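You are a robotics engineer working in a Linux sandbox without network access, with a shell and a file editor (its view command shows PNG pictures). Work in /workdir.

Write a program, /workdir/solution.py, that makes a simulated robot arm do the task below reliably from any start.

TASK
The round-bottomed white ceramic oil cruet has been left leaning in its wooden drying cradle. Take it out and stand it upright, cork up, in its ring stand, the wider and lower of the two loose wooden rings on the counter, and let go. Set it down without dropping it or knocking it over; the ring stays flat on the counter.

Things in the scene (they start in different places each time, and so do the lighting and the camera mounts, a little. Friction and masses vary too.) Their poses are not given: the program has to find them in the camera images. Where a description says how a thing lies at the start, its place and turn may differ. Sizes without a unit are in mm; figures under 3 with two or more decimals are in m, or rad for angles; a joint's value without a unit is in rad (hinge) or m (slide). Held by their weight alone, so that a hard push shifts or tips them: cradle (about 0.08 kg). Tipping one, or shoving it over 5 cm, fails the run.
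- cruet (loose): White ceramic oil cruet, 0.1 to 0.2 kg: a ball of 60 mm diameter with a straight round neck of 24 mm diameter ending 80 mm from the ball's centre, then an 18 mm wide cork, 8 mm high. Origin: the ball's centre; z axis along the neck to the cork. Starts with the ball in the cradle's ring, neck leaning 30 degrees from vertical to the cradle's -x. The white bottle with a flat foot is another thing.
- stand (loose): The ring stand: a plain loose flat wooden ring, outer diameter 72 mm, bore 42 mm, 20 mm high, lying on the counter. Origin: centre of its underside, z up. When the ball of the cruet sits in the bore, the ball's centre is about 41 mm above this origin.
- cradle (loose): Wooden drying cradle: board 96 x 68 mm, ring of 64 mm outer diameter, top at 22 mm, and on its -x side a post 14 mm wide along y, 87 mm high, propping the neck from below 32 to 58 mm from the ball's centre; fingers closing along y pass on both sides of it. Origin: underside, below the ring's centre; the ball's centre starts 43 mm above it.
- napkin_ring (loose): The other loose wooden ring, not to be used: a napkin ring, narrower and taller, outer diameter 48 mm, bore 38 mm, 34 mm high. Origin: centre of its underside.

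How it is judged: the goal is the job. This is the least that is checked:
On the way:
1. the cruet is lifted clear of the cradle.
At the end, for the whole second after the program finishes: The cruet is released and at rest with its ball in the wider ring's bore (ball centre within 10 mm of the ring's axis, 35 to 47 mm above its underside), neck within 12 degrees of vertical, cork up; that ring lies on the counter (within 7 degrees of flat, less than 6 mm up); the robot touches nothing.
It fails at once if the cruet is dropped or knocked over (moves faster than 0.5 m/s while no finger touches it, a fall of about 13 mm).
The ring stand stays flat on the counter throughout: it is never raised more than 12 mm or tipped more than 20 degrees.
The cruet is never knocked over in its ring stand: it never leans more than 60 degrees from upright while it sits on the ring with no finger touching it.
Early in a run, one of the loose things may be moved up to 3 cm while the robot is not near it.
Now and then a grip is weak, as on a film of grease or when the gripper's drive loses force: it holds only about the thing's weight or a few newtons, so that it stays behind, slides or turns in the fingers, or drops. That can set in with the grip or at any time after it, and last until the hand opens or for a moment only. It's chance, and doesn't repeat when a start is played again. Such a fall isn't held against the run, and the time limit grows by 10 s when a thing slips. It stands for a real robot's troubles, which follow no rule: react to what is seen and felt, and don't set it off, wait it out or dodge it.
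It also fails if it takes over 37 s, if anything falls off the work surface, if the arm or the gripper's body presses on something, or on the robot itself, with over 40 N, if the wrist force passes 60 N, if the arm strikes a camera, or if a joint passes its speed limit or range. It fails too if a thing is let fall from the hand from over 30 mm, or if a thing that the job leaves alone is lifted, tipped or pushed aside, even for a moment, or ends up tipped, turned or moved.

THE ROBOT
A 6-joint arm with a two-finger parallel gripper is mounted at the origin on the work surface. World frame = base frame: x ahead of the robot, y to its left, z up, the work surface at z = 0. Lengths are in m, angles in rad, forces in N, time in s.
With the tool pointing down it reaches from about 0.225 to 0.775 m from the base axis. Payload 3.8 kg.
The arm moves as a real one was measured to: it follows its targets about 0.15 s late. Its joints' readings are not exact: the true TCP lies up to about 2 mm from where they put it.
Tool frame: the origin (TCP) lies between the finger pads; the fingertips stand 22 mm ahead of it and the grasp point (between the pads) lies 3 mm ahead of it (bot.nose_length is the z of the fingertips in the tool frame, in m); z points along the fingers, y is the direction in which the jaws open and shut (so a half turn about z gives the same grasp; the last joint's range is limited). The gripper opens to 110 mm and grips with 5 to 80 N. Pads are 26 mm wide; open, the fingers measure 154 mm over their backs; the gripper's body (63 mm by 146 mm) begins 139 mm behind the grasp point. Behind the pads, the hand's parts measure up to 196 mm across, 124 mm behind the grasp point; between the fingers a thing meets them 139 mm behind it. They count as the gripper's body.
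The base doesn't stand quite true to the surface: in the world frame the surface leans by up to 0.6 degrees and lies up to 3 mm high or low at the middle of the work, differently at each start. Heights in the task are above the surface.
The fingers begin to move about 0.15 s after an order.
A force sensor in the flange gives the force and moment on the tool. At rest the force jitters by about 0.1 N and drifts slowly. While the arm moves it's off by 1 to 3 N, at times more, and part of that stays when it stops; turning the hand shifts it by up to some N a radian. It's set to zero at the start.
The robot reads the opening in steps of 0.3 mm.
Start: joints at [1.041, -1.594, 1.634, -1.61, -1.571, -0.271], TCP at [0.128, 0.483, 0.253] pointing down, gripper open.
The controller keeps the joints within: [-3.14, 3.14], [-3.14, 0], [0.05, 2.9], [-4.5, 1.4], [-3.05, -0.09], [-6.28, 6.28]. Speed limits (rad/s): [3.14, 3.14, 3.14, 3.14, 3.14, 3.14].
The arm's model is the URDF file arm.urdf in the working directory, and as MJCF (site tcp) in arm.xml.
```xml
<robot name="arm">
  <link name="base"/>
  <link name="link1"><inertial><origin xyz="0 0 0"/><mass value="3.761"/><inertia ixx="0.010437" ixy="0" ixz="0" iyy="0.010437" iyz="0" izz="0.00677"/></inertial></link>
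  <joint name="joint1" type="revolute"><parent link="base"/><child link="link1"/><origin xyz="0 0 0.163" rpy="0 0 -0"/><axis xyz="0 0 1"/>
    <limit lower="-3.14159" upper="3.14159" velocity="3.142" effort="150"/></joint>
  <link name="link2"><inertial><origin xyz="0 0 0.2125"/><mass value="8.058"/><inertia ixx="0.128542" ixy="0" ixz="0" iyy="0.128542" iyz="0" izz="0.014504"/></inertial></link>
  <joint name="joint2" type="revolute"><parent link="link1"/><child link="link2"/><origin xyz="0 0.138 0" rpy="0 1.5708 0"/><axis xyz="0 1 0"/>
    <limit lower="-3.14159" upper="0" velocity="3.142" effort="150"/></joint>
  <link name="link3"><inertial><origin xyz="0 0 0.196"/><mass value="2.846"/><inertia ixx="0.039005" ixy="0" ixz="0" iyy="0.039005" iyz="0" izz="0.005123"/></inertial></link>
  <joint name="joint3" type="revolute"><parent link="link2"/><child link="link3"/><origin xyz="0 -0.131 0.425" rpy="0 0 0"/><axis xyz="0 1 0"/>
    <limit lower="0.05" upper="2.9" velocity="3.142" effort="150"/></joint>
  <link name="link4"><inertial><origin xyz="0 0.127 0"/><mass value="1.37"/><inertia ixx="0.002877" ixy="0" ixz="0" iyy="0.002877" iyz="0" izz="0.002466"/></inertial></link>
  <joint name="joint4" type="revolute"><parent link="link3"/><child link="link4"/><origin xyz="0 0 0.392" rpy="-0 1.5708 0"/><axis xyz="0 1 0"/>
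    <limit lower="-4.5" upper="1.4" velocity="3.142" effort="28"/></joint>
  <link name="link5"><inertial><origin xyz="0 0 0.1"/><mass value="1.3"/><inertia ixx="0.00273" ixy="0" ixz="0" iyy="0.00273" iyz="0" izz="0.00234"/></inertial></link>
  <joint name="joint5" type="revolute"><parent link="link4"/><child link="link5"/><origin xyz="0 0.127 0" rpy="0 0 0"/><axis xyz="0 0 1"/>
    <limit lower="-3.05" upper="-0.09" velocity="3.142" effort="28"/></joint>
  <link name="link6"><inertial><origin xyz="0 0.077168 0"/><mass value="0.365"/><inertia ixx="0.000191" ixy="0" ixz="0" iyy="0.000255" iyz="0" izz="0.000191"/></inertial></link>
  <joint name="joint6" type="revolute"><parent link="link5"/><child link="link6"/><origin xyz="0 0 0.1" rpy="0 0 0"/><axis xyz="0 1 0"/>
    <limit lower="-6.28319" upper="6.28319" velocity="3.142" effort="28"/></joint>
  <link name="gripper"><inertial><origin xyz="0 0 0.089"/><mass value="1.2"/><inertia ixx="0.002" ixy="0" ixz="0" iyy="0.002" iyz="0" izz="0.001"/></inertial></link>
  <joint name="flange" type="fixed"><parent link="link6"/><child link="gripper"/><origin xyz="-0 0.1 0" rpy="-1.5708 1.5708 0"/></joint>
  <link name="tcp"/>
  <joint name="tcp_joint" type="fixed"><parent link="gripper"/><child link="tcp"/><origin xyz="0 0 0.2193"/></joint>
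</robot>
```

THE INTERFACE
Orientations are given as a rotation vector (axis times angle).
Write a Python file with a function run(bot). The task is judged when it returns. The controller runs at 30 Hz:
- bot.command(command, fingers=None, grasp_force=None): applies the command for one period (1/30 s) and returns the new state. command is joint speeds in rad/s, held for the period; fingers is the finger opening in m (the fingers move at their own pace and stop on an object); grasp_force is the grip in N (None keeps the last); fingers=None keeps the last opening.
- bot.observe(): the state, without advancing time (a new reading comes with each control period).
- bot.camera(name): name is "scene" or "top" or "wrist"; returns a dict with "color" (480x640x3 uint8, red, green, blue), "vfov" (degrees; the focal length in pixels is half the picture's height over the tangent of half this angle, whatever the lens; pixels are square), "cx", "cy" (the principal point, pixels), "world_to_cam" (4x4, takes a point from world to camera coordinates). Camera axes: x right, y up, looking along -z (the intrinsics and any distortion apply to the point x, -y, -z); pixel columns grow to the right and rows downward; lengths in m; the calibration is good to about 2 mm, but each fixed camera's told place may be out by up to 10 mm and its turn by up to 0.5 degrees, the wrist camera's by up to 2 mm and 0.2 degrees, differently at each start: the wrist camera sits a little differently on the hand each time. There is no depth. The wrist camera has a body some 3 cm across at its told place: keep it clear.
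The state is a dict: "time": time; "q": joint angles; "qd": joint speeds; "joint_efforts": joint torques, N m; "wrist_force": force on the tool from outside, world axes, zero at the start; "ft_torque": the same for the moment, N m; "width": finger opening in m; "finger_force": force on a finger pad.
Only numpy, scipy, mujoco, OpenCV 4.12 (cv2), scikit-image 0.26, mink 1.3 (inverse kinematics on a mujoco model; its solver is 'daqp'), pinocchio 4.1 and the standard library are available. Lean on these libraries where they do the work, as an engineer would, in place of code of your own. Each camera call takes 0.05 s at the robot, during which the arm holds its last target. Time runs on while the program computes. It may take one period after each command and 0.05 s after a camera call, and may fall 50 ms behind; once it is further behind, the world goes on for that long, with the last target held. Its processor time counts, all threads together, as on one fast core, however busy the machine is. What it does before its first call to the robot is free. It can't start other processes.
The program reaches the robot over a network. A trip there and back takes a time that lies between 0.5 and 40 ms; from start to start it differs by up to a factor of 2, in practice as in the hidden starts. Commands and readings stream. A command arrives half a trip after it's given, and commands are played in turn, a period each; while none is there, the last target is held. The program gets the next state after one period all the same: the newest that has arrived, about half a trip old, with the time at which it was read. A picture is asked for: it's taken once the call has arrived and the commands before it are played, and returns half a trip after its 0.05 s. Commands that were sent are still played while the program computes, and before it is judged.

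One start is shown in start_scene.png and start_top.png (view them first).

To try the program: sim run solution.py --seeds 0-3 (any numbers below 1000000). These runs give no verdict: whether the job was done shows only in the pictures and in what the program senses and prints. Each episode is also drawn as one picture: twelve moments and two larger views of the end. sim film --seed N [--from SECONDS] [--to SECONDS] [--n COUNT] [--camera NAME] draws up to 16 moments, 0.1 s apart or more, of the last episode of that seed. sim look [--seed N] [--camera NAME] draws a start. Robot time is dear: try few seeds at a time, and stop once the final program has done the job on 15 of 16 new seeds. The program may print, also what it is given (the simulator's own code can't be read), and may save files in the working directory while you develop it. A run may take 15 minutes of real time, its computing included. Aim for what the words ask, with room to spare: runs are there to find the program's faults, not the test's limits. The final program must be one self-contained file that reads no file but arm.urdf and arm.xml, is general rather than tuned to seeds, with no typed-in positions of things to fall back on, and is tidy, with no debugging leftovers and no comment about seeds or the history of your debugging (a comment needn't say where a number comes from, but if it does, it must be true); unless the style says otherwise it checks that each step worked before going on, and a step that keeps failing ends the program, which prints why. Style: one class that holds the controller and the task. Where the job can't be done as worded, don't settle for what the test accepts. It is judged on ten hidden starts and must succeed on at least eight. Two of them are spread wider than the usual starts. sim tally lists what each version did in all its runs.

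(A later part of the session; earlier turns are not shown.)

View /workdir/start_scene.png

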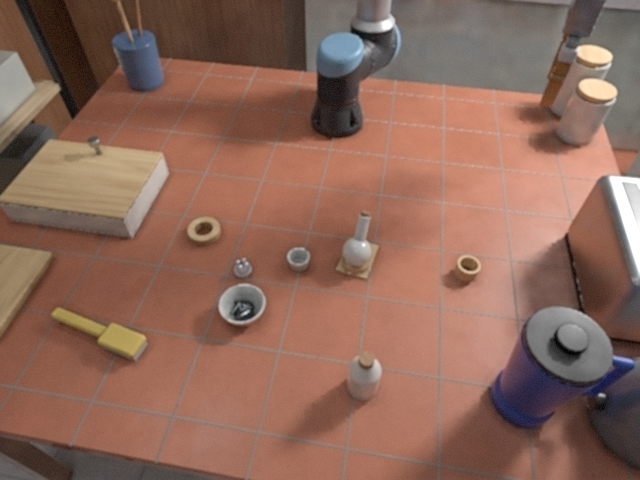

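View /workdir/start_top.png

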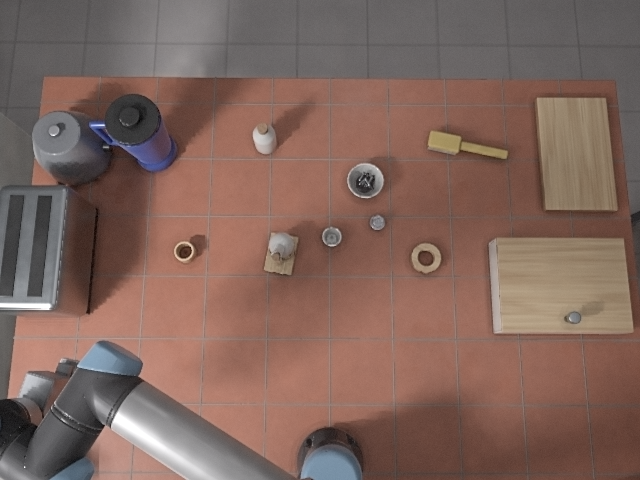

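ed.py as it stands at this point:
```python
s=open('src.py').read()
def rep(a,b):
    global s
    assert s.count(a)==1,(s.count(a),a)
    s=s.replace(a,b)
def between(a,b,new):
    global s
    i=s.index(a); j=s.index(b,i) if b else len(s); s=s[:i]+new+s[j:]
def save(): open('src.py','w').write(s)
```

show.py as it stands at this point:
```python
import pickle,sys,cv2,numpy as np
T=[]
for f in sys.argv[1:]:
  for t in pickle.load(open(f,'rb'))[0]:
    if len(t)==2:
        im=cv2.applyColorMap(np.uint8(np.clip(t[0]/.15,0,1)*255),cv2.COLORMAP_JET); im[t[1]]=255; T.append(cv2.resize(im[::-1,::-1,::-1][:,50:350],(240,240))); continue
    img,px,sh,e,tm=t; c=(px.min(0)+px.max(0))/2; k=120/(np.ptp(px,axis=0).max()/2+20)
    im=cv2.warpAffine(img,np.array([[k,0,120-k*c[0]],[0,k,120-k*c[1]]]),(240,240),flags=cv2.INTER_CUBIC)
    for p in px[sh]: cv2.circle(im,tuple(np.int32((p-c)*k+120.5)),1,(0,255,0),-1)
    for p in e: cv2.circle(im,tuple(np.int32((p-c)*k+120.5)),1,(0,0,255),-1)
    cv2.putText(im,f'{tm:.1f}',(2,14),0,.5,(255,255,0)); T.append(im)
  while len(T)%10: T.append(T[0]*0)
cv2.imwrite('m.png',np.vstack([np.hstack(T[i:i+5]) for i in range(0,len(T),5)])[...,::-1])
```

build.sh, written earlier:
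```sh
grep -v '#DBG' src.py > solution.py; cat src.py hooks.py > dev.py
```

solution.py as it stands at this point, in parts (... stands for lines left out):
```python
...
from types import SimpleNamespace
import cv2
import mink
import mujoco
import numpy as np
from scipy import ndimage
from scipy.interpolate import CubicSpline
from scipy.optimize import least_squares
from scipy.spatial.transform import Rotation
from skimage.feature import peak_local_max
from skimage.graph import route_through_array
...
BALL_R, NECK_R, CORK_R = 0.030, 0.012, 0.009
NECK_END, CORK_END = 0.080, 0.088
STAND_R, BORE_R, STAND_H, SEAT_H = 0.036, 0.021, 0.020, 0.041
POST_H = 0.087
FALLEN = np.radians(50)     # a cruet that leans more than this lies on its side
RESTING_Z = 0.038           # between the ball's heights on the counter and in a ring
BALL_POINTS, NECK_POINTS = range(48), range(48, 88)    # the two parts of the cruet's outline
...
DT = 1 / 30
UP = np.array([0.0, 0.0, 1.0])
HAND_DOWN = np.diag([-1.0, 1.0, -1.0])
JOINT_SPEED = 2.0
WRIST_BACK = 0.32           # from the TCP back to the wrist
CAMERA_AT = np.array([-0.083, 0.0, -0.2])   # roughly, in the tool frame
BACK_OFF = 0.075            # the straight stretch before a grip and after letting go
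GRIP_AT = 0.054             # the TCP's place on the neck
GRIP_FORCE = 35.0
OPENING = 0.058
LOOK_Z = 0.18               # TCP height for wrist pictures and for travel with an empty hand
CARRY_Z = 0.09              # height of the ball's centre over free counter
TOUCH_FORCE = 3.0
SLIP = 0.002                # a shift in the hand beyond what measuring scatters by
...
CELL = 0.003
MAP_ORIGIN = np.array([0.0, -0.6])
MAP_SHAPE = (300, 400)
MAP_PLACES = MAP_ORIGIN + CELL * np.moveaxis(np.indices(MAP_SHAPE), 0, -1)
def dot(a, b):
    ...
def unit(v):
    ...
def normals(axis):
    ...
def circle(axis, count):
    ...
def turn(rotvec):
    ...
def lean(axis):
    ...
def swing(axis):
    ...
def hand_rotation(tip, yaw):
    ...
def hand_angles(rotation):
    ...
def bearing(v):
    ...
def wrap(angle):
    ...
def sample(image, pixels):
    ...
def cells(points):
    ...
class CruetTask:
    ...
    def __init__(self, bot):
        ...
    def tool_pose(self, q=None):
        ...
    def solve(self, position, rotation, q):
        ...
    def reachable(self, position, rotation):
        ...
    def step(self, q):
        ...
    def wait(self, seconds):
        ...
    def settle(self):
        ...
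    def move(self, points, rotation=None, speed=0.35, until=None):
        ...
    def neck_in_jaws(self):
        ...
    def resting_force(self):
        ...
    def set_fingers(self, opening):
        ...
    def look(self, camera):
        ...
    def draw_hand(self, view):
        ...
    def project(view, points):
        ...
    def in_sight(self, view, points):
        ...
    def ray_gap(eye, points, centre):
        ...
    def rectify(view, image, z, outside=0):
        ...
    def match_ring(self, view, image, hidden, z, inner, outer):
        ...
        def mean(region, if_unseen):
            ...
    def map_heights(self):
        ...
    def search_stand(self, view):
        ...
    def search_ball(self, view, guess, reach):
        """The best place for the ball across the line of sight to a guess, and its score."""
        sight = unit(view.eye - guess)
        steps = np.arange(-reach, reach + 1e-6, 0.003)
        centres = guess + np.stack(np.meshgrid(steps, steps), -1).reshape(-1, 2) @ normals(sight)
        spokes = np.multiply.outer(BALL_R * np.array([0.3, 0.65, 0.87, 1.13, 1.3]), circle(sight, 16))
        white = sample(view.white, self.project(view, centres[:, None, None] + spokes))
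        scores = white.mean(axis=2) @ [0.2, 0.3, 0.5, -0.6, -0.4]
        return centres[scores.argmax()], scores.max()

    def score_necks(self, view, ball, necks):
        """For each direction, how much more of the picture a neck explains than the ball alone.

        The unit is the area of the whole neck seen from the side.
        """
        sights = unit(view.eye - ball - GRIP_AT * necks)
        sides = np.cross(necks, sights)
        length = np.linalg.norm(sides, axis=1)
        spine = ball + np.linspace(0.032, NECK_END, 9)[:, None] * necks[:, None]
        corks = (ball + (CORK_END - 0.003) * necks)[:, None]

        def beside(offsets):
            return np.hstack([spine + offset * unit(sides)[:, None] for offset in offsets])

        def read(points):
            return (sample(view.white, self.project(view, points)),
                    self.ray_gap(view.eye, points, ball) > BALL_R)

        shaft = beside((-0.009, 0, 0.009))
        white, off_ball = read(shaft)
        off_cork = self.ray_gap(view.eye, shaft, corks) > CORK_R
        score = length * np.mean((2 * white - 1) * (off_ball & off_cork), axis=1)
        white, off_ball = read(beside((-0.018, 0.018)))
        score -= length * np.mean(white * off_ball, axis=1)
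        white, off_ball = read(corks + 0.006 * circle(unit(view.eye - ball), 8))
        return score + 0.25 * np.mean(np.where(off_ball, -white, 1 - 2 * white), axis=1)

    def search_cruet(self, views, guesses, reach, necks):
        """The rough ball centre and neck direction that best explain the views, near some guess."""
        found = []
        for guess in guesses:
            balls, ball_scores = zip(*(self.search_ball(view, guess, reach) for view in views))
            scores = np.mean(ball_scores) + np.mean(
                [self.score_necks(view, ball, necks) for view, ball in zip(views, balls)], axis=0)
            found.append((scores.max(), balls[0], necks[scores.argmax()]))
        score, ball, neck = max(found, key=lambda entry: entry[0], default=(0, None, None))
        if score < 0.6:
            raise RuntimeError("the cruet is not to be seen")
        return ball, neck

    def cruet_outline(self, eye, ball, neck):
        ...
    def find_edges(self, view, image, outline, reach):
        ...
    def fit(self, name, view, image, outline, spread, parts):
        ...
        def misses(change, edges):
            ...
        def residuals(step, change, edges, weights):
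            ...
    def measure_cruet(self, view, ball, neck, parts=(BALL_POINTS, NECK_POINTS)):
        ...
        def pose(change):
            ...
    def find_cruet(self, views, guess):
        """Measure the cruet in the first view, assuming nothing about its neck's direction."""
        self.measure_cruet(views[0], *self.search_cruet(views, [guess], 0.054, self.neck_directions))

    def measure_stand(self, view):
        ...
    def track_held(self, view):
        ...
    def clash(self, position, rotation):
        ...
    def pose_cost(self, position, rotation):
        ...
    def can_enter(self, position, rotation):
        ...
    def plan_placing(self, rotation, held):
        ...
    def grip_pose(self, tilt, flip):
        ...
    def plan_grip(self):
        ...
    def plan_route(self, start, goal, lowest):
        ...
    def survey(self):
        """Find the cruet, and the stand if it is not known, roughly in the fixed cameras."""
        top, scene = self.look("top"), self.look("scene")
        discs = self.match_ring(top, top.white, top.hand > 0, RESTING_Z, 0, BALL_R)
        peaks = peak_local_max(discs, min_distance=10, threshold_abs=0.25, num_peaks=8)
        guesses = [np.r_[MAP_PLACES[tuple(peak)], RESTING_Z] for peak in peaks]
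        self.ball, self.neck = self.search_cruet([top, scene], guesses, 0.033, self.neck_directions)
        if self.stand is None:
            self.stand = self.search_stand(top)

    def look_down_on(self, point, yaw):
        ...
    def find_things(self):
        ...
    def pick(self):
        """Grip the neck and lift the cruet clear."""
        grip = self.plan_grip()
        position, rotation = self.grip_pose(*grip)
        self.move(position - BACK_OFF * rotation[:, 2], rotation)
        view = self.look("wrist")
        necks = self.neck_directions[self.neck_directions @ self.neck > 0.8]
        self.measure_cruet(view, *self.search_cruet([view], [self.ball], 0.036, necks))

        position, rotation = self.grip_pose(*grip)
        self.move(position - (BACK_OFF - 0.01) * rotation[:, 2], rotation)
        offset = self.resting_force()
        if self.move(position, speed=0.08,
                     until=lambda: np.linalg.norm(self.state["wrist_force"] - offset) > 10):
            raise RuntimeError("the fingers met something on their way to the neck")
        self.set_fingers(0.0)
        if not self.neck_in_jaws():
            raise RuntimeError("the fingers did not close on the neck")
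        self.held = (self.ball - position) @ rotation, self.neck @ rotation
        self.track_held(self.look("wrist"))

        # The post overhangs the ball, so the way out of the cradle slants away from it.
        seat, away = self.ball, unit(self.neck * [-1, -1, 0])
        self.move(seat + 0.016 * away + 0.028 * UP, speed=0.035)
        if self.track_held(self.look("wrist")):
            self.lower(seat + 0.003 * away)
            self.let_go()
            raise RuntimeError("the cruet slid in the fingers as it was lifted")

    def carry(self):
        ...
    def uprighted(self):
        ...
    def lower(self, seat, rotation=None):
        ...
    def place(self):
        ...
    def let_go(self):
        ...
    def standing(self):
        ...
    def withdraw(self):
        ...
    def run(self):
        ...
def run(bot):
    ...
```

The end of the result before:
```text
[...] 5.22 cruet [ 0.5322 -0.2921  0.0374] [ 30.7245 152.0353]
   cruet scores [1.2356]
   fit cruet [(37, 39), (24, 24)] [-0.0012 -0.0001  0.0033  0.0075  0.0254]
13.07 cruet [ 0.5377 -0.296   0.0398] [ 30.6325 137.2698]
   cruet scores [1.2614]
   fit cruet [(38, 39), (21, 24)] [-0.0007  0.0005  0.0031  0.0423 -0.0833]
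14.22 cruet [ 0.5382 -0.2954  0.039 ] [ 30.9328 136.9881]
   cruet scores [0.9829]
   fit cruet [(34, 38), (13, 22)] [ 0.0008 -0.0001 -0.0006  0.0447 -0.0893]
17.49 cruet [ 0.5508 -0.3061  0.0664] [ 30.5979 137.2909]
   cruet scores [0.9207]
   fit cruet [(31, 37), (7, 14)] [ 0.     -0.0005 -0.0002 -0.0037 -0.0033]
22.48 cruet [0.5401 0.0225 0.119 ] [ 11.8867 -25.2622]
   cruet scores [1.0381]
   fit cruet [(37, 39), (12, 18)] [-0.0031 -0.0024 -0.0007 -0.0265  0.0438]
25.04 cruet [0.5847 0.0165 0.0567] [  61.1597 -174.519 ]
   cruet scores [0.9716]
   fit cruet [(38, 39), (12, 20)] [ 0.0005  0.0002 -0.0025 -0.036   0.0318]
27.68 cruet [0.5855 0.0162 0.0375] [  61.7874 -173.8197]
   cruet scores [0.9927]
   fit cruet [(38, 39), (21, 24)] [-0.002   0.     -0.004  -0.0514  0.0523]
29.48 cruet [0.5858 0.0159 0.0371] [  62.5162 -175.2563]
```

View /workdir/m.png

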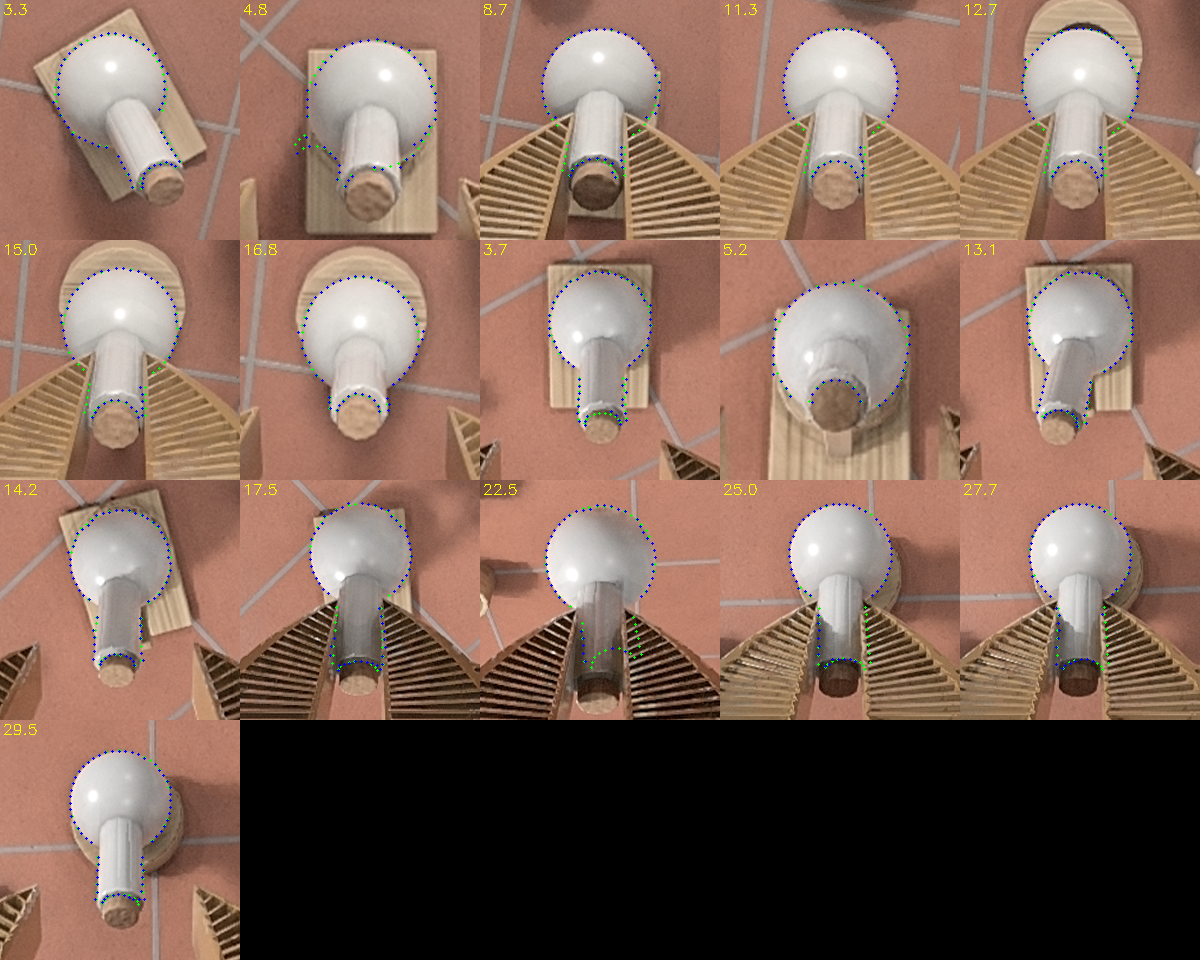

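```bash
cd /workdir; python - <<'E'
from ed import *
rep('''        white, off_ball = read(corks + 0.006 * circle(unit(view.eye - ball), 8))
        return score + 0.25 * np.mean(np.where(off_ball, -white, 1 - 2 * white), axis=1)''','''        cork = corks + 0.006 * circle(unit(view.eye - ball), 8)
        white, off_ball = read(cork)
        wood = sample(view.wood, self.project(view, cork))
        return score + 0.25 * np.mean(np.where(off_ball, -white, 1 - 2 * white) + 0.3 * wood, axis=1)''')
rep('''        self.measure_cruet(views[0], *self.search_cruet(views, [guess], 0.054, self.neck_directions))
''','''        ball, neck = self.search_cruet(views, [guess], 0.054)
        necks = unit(neck + square_grid(0.15, 0.025) @ normals(neck))
        self.measure_cruet(views[0], ball, necks[self.score_necks(views[0], ball, necks).argmax()])
''')
rep('''        steps = np.arange(-reach, reach + 1e-6, 0.003)
        centres = guess + np.stack(np.meshgrid(steps, steps), -1).reshape(-1, 2) @ normals(sight)''','''        centres = guess + square_grid(reach, 0.003) @ normals(sight)''')
rep("def turn(",'''def square_grid(reach, step):
    steps = np.arange(-reach, reach + step / 2, step)
    return np.stack(np.meshgrid(steps, steps), axis=-1).reshape(-1, 2)


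def turn(''')
rep("def search_cruet(self, views, guesses, reach, necks):","def search_cruet(self, views, guesses, reach):")
rep("        found = []\n","        necks, found = self.neck_directions, []\n")
rep("0.033, self.neck_directions)","0.033)")
rep('''        necks = self.neck_directions[self.neck_directions @ self.neck > 0.8]
        self.measure_cruet(view, *self.search_cruet([view], [self.ball], 0.036, necks))
''','''        self.measure_cruet(view, self.search_ball(view, self.ball, 0.036)[0], self.neck)
''')
rep("if score < 0.6:","if score < 0.75:")
save()
E
sh build.sh; mkdir -p old; mv data/run_* old/; sim run dev.py --seeds 2-5 > out.txt; grep -v "fit \|scores" out.txt; python show.py data/run_*
```

View /workdir/m.png

```text
seed 2: ran (18.25 s, 0.23 s of it while the program computed)
  peaks (forces smoothed over 0.04 s; joint_speed as a share of its limit): {'wrist_N': 9.63, 'joint_speed': 0.51}
  printed:
    data/run_16173.836.pkl
       stand score 0.47046816 0.29831922
       stand score 0.73464674 0.06361517
    2.33 stand [ 0.5855  0.0158 -0.0043]
    3.75 cruet [ 0.5321 -0.2915  0.0405] [ 30.929  152.6452]
       grip 1.0538239066137998 [30.929  0.   ]
    5.24 cruet [ 0.5321 -0.292   0.038 ] [ 30.5638 152.0566]
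    7.28 cruet [ 0.5331 -0.292   0.036 ] [ 19.1165 153.9911]
       shift 0.0005798082072861346 0.00223211550167296 False
       held (array([0.0006, 0.0004, 0.0562]), array([-0.0064,  0.    , -1.    ])) 0.02142 35.00000566797098
    8.51 cruet [ 0.5467 -0.2992  0.0645] [ 30.3812 151.9946]
       shift 0.00022577909074682754 -0.0008479386620350859 False
       held (array([0.0006, 0.0005, 0.0554]), array([-0.0064,  0.    , -1.    ])) 0.02142 34.99992804194335
       route 0.375 [0.09 0.09] 0.09000000357627869
    11.53 cruet [0.55   0.0366 0.0893] [  8.3785 -37.0011]
       shift 0.0009274176411434014 0.0008990835489839921 False
       held (array([0.0017, 0.0007, 0.0559]), array([-0.0064,  0.    , -1.    ])) 0.02142 34.99998579500243
       stand score 0.6955695 0.15528208
    11.53 stand [ 0.5862  0.0173 -0.0036]
    12.86 cruet [0.5868 0.0166 0.0558] [0.336  0.8046]
       shift 0.0009376109702904084 -0.0007500579204900437 False
       held (array([0.0007, 0.0003, 0.0555]), array([-0.0064, -0.    , -1.    ])) 0.02142 34.99996465339791
    14.86 touched True [ 0.     -0.0001  0.0016]
    15.06 cruet [0.586  0.0171 0.0369] [  7.5698 -37.3242]
       shift 0.0004157467714304119 0.0020031953988458584 False
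       held (array([0.0009, 0.0002, 0.0575]), array([-0.0064, -0.    , -1.    ])) 0.02142 35.000840309949126
    16.82 cruet [0.586  0.0168 0.0392] [   0.2723 -121.2511]
    16.8 s: the cruet stands in its ring, 0.3 degrees from upright.
seed 3: ran (17.79 s, 0.21 s of it while the program computed)
  peaks (forces smoothed over 0.04 s; joint_speed as a share of its limit): {'wrist_N': 7.21, 'joint_speed': 0.39}
  printed:
    data/run_16173.759.pkl
       stand score 0.41176257 0.29296368
       stand score 0.7166164 0.083383724
    2.27 stand [ 0.6501  0.1101 -0.0044]
    3.48 cruet [ 0.544  -0.0189  0.0388] [  31.6018 -163.9665]
       grip 1.0268332612588464 [15.8009  0.    ]
    4.83 cruet [ 0.5437 -0.0199  0.0407] [  31.3762 -163.2173]
    6.83 cruet [ 0.5438 -0.0192  0.0407] [  30.7328 -163.5019]
       shift 0.0007859227421049809 0.0001896893743024708 False
       held (array([-0.0148,  0.0007,  0.0523]), array([ 0.2685,  0.    , -0.9633])) 0.02142 34.957826281897724
    8.06 cruet [ 0.559  -0.0144  0.0672] [  29.122  -158.3754]
       shift 0.00012314105063064636 0.0011452171182969595 False
       held (array([-0.0145,  0.0009,  0.0534]), array([ 0.2685,  0.    , -0.9633])) 0.02142 34.95780436845962
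       route 0.162 [0.09 0.09] 0.09000000357627869
    10.69 cruet [0.6185 0.143  0.0837] [ 19.1736 -44.5237]
       shift 0.0015728416181902563 0.008137070095985355 True
    10.69 cruet [0.6191 0.1422 0.0857] [ 19.4514 -44.3334]
       held (array([-0.0112,  0.0012,  0.0586]), array([-0.0675, -0.    , -0.9977])) 0.02142 34.957393936347216
       stand score 0.6976861 0.101404876
    10.69 stand [ 0.6516  0.1116 -0.0034]
    12.12 cruet [0.6536 0.1099 0.0575] [   5.6579 -156.7403]
       shift 0.002312089435285162 -0.0026449671026698707 True
    12.12 cruet [0.6527 0.1096 0.0601] [ 18.6201 135.9908]
       held (array([-0.0139,  0.0006,  0.0541]), array([ 0.2551,  0.    , -0.9669])) 0.02142 34.95755226176698
    14.45 touched True [-0.0002 -0.0001  0.0024]
    14.62 cruet [0.6514 0.1115 0.0386] [ 18.5213 -46.0108]
       shift 0.0006653278110058283 0.0009799630445465057 False
       held (array([-0.0143,  0.0007,  0.0552]), array([ 0.2551,  0.    , -0.9669])) 0.02142 34.96072746289428
    16.38 cruet [0.6509 0.1112 0.0389] [  0.6195 109.9308]
    16.4 s: the cruet stands in its ring, 0.6 degrees from upright.
seed 4: ran (17.41 s, 0.22 s of it while the program computed)
  peaks (forces smoothed over 0.04 s; joint_speed as a share of its limit): {'wrist_N': 7.13, 'joint_speed': 0.53}
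  printed:
    data/run_16173.708.pkl
       stand score 0.46781906 0.29262775
       stand score 0.68879914 0.05544889
    2.14 stand [ 0.5337  0.0692 -0.0034]
    3.56 cruet [ 0.674  -0.1444  0.041 ] [ 31.0264 156.2309]
       grip 1.0404824886244561 [31.0264  0.    ]
    5.10 cruet [ 0.6754 -0.1452  0.0439] [ 30.6441 156.6995]
    7.1 s: the cruet's outline does not match the picture
       route 0.279 [0.127 0.13 ] 0.1300000101327896
    10.53 cruet [0.4942 0.0882 0.1169] [  8.3808 -43.5418]
       shift 0.001652063487083321 0.013461038008741044 True
    10.53 cruet [0.4947 0.0878 0.1213] [  0.4875 -50.6933]
       held (array([0.0036, 0.0018, 0.0625]), array([-0.0142, -0.    , -0.9999])) 0.02142 34.96180794227257
       stand score 0.68638504 0.12666836
    10.53 stand [ 0.5526  0.0612 -0.0032]
    12.16 cruet [0.5531 0.0595 0.0635] [ 1.3064 -6.3502]
       shift 0.0015651927481576142 -0.0077917240768488605 False
       held (array([0.0022, 0.0005, 0.0548]), array([-0.0142, -0.    , -0.9999])) 0.02142 34.961756893098936
    14.06 touched True [-0.0001 -0.      0.0049]
    14.22 cruet [0.5528 0.0608 0.0387] [  6.8349 -28.6884]
       shift 0.00152616882025336 0.003560841539835935 False
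       held (array([0.0018, 0.0005, 0.0586]), array([-0.0142, -0.    , -0.9999])) 0.02142 34.97214651899412
    15.99 cruet [0.5523 0.0608 0.0395] [  0.0888 146.5379]
    16.0 s: the cruet stands in its ring, 0.1 degrees from upright.
seed 5: ran (21.39 s, 0.23 s of it while the program computed)
  peaks (forces smoothed over 0.04 s; joint_speed as a share of its limit): {'wrist_N': 9.66, 'joint_speed': 0.53}
  printed:
    data/run_16173.814.pkl
       stand score 0.42654708 0.298534
       stand score 0.71648693 0.062360168
    2.91 stand [ 0.5496 -0.2814 -0.0066]
    5.08 cruet [0.4221 0.3477 0.0421] [ 31.2384 175.1173]
       grip 0.8369658780360082 [15.6192  0.    ]
    6.73 cruet [0.4232 0.348  0.0435] [ 30.7694 174.5976]
    8.73 cruet [0.4233 0.3485 0.0415] [ 10.9203 177.6482]
       shift 0.00044572731021583635 0.002036503489590724 False
       held (array([-0.0136,  0.0005,  0.0541]), array([ 0.2614, -0.    , -0.9652])) 0.02142 34.99885092896875
    9.97 cruet [0.4391 0.3469 0.0694] [  9.8984 177.76  ]
       shift 4.8607608941815894e-05 -0.000140769221427417 False
       held (array([-0.0136,  0.0005,  0.0539]), array([ 0.2614,  0.    , -0.9652])) 0.02142 34.998893886222504
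       route 0.663 [0.09 0.09] 0.09000000357627869
    14.49 cruet [ 0.5073 -0.2629  0.0845] [ 20.4153 -29.2917]
       shift 0.0008639716654139369 0.005975642042584328 False
       held (array([-0.0124,  0.0014,  0.0598]), array([ 0.2614,  0.    , -0.9652])) 0.02142 34.99880692048464
       stand score 0.6132033 0.077516615
    14.49 stand [ 0.5238 -0.2699 -0.004 ]
    15.62 cruet [ 0.5255 -0.2715  0.0592] [ 17.7996 -29.1365]
       shift 0.0006437878852002959 -0.0048534557738396655 False
       held (array([-0.0136,  0.0007,  0.0551]), array([ 0.2614, -0.    , -0.9652])) 0.02142 34.99870035331696
    18.04 touched True [-0.0001  0.0001 -0.0035]
    18.21 cruet [ 0.5243 -0.2705  0.0362] [  1.53   -14.3012]
       shift 0.000688447698261079 -0.00287367108965475 False
       held (array([-0.0137,  0.0004,  0.0522]), array([ 0.2614, -0.    , -0.9652])) 0.02142 34.99883130833041
    19.97 cruet [ 0.5239 -0.2704  0.0364] [  0.1596 -83.5299]
    20.0 s: the cruet stands in its ring, 0.2 degrees from upright.
seed 2 drawn, picture: /workdir/pics/film_11_2.png
seed 3 drawn, picture: /workdir/pics/film_11_3.png
seed 4 drawn, picture: /workdir/pics/film_11_4.png
seed 5 drawn, picture: /workdir/pics/film_11_5.png
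4 run
```

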